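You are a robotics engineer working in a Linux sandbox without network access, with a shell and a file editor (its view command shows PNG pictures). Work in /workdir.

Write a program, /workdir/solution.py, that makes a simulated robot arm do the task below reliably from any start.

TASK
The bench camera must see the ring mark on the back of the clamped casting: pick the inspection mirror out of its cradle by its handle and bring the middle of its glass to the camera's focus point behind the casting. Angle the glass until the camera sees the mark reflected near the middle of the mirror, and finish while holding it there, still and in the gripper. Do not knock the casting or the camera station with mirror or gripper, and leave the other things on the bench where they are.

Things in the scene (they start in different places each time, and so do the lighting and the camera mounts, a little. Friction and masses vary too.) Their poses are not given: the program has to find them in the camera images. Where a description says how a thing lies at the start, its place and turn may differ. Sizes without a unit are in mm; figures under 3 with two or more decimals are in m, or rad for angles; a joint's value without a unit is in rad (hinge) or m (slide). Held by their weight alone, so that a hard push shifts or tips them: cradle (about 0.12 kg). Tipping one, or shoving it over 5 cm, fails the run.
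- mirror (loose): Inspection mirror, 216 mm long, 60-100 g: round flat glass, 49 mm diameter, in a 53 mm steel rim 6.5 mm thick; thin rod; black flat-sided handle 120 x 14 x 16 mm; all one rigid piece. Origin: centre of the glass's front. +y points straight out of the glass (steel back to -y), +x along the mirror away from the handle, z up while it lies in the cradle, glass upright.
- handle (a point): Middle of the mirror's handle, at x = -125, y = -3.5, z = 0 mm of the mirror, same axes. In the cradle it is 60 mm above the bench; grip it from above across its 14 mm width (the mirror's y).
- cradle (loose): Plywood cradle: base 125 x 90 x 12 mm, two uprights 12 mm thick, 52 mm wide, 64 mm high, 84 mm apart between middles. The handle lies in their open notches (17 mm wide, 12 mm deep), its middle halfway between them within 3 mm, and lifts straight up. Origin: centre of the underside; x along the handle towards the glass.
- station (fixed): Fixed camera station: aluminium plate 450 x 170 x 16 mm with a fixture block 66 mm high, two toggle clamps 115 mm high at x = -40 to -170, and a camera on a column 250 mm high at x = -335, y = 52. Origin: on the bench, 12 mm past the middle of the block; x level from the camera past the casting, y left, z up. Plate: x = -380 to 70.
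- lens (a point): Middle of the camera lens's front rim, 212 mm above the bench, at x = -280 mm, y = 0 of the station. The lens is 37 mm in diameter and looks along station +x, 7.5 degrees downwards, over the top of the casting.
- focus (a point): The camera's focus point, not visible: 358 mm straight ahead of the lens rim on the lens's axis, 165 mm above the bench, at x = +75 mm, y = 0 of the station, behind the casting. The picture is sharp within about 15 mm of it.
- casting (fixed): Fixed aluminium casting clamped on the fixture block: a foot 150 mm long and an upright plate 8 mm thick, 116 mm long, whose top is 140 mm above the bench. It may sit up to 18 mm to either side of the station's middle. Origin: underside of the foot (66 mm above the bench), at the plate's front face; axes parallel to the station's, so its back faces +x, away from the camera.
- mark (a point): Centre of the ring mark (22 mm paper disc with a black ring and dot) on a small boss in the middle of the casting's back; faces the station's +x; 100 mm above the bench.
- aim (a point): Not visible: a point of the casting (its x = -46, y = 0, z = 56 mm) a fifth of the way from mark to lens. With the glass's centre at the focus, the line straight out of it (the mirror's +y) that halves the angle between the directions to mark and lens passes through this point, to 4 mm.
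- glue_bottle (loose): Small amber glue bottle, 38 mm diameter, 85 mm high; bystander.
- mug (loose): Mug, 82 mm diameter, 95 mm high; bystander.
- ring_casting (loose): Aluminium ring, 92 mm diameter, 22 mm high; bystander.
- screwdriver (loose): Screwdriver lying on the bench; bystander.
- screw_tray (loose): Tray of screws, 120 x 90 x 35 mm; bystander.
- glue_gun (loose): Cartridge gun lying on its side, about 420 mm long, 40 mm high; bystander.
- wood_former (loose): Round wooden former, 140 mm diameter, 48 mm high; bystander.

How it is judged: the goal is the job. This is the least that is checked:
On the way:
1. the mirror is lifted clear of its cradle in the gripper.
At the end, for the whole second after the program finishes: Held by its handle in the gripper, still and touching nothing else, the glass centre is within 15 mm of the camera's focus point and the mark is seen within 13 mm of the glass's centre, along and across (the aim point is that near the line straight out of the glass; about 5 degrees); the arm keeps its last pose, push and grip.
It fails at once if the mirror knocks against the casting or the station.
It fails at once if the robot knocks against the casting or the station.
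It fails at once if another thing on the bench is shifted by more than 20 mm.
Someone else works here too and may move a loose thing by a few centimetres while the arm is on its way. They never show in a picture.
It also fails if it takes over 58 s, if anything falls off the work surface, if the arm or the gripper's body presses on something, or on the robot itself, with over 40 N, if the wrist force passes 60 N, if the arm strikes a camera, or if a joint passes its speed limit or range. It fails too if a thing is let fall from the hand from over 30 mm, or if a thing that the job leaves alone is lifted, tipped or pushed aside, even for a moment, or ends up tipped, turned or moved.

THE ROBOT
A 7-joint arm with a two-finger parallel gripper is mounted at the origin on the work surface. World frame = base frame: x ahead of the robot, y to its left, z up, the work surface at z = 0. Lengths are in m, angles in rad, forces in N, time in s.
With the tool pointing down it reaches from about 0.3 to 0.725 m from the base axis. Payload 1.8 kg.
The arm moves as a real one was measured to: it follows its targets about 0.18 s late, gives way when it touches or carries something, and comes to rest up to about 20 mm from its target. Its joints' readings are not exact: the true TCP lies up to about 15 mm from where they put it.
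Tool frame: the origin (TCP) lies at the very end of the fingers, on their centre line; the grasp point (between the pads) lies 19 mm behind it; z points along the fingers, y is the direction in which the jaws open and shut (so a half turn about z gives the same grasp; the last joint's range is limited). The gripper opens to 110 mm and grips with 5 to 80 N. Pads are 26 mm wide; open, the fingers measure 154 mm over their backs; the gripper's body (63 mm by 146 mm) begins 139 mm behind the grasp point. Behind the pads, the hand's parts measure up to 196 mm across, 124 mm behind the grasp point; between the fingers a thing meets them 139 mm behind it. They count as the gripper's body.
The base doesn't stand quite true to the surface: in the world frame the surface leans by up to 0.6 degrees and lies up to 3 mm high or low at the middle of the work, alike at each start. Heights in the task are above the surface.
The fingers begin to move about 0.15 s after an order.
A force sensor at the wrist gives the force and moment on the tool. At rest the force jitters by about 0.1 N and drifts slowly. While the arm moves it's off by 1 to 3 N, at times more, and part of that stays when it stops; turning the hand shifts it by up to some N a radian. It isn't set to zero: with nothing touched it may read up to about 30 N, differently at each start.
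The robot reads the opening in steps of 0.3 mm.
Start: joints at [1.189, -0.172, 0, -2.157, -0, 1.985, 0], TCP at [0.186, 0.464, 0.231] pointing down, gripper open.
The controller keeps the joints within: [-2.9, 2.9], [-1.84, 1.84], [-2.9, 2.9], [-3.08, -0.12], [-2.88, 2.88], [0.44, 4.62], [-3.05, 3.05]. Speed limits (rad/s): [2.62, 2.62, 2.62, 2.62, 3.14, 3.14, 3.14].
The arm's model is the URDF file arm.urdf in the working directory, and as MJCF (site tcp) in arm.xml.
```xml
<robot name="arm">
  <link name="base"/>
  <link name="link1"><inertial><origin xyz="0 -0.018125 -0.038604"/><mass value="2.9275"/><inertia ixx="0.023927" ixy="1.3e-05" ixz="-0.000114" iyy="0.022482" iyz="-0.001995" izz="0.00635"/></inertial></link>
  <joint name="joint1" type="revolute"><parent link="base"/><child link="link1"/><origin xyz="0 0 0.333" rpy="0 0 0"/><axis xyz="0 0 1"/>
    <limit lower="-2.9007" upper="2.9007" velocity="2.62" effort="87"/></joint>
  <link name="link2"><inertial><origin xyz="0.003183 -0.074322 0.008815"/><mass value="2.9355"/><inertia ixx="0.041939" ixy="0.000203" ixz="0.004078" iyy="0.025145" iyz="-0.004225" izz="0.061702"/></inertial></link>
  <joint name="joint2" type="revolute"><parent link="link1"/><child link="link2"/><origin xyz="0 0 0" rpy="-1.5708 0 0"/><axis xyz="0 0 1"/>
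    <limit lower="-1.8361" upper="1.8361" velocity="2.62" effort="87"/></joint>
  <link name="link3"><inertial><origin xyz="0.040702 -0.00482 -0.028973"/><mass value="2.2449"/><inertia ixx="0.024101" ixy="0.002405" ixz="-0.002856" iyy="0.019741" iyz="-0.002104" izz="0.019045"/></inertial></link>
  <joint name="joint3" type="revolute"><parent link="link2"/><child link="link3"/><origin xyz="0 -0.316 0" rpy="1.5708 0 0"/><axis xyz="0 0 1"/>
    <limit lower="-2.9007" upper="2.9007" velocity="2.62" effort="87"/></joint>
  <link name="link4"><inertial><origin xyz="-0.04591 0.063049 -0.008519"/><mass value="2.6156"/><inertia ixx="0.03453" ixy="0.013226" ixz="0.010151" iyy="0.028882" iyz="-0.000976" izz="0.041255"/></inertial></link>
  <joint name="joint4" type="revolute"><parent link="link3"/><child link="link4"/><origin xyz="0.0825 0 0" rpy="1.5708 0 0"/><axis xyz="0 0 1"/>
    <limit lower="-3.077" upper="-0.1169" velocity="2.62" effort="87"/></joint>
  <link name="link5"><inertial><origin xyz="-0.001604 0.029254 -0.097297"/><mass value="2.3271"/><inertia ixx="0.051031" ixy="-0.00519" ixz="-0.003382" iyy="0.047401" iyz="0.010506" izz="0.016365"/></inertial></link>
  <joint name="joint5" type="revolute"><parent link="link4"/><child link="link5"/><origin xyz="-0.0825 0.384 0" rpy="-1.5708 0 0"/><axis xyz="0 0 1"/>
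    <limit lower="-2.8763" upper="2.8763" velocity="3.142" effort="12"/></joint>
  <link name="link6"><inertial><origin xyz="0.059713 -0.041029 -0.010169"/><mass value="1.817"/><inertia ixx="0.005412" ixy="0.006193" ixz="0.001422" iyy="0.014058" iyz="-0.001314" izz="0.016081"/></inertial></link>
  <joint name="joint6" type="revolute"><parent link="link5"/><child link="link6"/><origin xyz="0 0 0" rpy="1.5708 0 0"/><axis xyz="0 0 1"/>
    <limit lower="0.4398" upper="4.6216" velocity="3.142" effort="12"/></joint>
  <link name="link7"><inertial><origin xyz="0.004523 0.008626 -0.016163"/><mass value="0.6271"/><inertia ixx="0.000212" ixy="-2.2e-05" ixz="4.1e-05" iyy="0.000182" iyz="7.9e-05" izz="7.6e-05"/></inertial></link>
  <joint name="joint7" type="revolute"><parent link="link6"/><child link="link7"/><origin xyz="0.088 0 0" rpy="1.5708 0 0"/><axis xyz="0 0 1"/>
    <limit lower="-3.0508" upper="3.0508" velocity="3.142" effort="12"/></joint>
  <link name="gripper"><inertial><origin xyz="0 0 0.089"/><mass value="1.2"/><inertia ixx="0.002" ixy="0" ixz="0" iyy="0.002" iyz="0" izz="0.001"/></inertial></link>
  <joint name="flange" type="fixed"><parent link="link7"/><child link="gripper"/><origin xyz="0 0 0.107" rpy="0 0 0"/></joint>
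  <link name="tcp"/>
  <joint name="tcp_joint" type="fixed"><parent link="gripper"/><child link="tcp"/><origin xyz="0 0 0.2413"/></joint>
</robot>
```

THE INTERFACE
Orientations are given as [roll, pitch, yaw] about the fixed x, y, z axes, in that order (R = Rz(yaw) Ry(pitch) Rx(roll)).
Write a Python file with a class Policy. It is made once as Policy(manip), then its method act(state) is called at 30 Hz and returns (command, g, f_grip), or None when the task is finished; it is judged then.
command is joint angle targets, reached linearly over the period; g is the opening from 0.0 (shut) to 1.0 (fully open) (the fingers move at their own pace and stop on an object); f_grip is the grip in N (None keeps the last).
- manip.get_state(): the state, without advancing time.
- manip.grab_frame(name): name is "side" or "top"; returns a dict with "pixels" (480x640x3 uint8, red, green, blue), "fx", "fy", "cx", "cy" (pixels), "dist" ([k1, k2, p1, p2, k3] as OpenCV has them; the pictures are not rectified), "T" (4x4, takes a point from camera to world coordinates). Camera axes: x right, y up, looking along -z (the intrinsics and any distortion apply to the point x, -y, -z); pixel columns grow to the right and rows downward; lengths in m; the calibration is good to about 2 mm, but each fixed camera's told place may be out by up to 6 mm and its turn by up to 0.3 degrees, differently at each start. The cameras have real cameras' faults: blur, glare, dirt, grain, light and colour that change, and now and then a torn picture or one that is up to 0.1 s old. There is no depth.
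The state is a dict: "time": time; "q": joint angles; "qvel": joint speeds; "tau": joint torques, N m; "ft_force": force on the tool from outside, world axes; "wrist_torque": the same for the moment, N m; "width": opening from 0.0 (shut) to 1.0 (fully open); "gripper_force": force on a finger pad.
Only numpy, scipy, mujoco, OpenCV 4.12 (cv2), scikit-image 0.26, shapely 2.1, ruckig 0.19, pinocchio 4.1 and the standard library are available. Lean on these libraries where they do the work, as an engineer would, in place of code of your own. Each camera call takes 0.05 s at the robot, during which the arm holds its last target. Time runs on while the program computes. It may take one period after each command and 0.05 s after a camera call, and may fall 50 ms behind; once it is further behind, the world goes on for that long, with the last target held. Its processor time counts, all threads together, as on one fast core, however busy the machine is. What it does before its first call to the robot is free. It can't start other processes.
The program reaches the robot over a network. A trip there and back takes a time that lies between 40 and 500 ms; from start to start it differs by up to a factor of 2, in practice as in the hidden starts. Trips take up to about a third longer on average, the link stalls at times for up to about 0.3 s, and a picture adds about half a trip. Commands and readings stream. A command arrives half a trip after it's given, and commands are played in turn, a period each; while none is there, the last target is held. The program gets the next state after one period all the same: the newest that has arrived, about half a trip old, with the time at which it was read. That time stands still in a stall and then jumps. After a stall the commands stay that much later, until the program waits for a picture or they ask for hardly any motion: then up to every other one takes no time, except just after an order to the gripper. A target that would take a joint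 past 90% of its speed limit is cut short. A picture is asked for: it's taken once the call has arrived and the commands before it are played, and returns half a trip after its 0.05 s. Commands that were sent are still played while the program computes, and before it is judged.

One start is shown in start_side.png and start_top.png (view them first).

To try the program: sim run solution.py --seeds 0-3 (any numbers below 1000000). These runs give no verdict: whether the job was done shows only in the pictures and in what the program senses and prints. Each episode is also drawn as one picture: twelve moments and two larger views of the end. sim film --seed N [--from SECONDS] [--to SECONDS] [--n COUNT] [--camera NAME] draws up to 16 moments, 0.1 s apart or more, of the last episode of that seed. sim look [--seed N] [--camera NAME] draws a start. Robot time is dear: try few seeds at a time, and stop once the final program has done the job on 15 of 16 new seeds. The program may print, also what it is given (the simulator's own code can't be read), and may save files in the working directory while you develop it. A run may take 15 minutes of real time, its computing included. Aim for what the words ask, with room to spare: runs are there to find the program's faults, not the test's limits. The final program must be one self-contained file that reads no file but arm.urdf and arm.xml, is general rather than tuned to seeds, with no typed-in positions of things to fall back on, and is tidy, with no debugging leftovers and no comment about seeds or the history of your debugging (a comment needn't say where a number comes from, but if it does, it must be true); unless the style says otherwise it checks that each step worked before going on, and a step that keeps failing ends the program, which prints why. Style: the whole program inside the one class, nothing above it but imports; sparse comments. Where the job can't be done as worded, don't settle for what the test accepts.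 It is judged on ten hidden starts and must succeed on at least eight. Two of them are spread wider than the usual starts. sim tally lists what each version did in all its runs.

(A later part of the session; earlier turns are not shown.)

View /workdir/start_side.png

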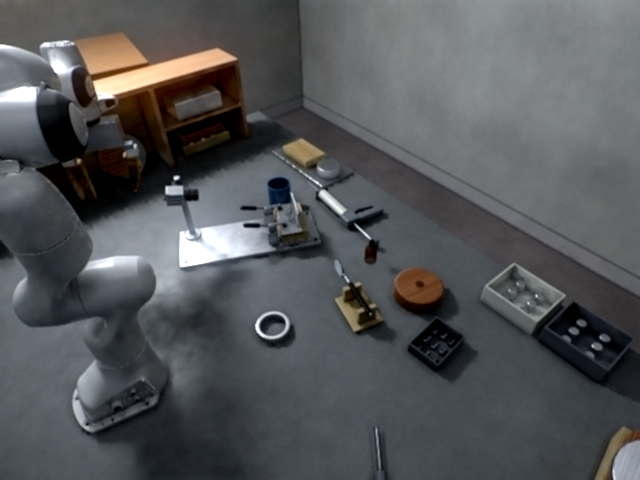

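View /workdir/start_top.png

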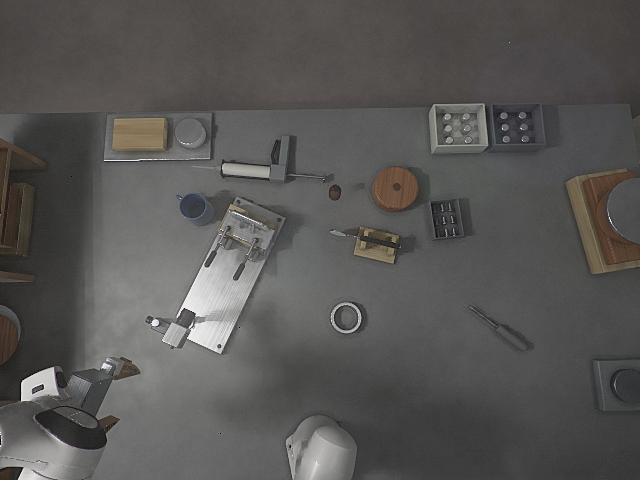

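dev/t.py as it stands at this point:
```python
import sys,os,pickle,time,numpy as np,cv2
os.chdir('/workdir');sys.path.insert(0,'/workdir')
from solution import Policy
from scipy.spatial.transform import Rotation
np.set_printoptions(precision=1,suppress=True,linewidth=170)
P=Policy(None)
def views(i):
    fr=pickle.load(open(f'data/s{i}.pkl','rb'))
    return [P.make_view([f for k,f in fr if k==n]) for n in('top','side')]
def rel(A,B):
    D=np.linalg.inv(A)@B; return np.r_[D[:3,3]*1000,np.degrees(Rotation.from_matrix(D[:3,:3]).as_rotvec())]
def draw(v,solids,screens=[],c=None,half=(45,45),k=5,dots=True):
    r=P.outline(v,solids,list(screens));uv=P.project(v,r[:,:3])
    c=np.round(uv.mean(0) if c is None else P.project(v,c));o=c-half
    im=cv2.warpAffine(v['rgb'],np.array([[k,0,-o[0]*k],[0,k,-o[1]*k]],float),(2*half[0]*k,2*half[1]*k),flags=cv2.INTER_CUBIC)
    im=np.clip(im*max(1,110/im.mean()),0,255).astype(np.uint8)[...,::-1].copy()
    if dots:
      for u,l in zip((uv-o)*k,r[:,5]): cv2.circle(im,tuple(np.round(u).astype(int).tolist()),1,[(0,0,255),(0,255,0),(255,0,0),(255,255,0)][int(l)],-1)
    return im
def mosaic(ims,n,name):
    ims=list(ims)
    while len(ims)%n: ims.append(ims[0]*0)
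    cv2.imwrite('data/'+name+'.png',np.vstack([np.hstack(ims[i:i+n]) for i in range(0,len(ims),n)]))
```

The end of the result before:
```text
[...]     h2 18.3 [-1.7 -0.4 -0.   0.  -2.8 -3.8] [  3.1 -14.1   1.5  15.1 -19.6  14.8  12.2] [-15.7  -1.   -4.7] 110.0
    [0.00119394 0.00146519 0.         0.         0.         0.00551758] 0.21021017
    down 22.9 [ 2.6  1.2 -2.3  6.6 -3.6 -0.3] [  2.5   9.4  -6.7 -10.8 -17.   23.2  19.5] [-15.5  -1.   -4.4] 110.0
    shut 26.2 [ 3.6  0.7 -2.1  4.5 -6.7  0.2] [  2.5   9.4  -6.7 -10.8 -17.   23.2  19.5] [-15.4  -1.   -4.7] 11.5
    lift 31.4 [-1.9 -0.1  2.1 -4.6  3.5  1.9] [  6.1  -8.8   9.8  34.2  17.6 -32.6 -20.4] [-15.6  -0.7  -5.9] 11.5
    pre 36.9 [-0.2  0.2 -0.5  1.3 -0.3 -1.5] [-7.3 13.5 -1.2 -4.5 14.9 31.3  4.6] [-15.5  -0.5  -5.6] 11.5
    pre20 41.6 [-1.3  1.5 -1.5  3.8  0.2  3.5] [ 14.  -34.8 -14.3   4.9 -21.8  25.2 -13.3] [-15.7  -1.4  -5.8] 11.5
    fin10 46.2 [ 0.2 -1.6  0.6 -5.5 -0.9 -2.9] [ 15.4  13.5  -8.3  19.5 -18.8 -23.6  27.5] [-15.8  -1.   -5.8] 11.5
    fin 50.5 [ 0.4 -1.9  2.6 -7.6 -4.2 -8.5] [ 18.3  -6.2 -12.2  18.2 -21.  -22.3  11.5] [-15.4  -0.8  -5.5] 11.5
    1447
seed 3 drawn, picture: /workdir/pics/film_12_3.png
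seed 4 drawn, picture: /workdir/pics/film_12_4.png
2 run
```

View /workdir/pics/film_12_4.png

```bash
cd /workdir; cat > dev/c.py <<'E'
from t import *
for nm,e in(('a',67),('b',1447)):
    D=pickle.load(open(f'data/e_{e}.pkl','rb'));A=[]
    for name,fr,st in D['shots']:
        if name in('h2','start'):continue
        for c in('top','side'):
            v=P.make_view([f for k,f in fr if k==c]);T=P.fk(st['q'])
            im=draw(v,P.placed(T,P.mirror_shape),c=P.apply(T,np.array([0.02,0,-.05])),half=(70,70),k=3,dots=False)
            cv2.putText(im,name,(5,20),0,.7,(0,255,255),2);A.append(im)
    mosaic(A,6,nm)
E
cd dev; python c.py; python -c "import matplotlib; print(matplotlib.__version__)"
```

View /workdir/data/a.png

View /workdir/data/b.png

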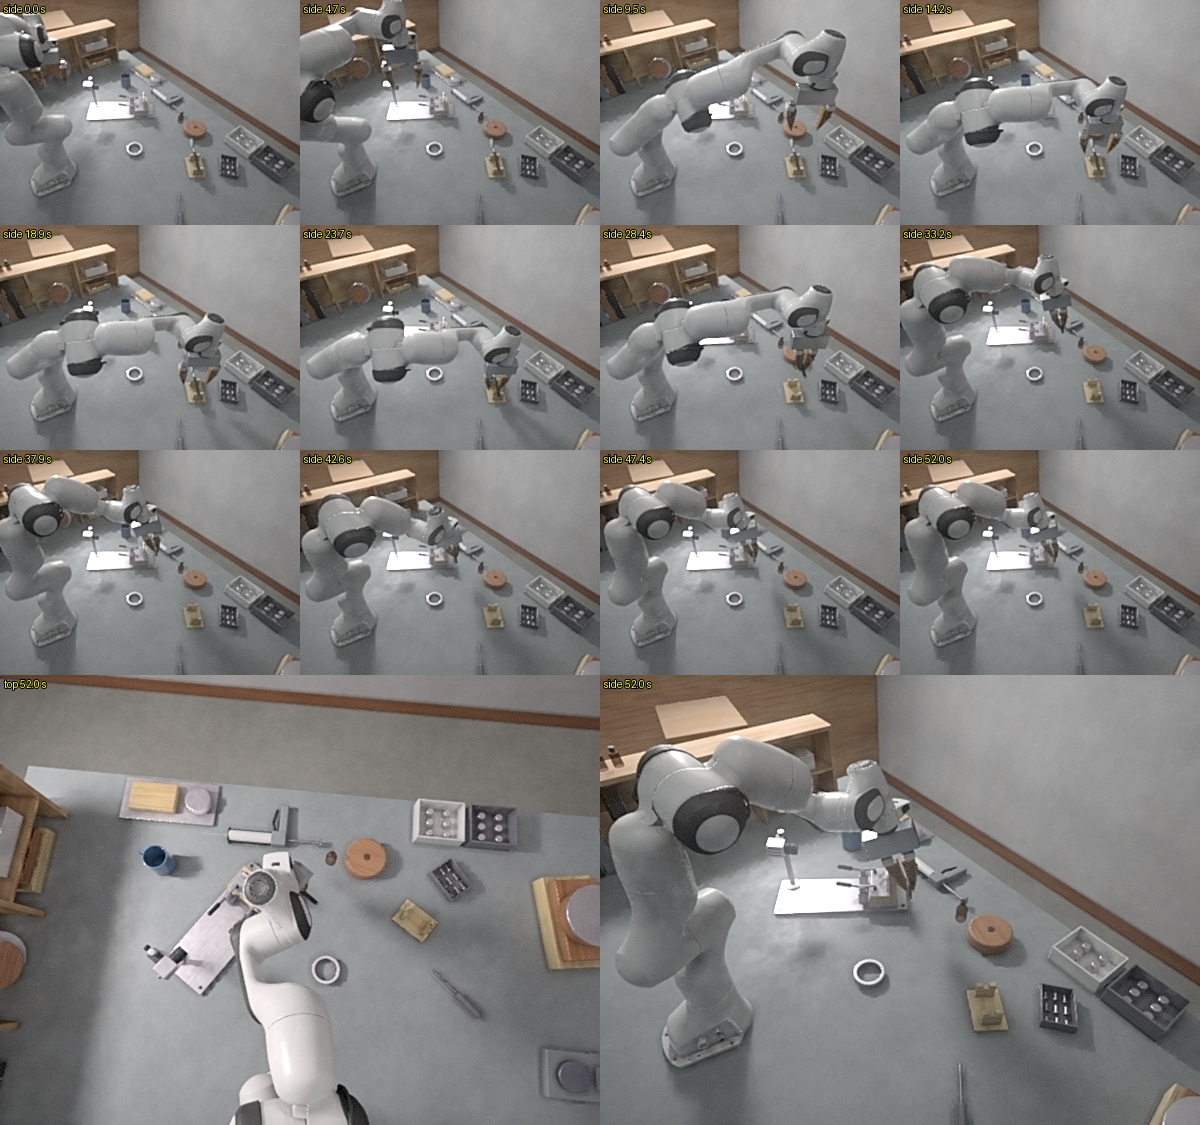

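```text
Traceback (most recent call last):
  File "/workdir/dev/c.py", line 7, in <module>
    v=P.make_view([f for k,f in fr if k==c]);T=P.fk(st['q'])
                                               ^^^^
AttributeError: 'Policy' object has no attribute 'fk'
Traceback (most recent call last):
  File "<string>", line 1, in <module>
    import matplotlib; print(matplotlib.__version__)
    ^^^^^^^^^^^^^^^^^
ModuleNotFoundError: No module named 'matplotlib'
```

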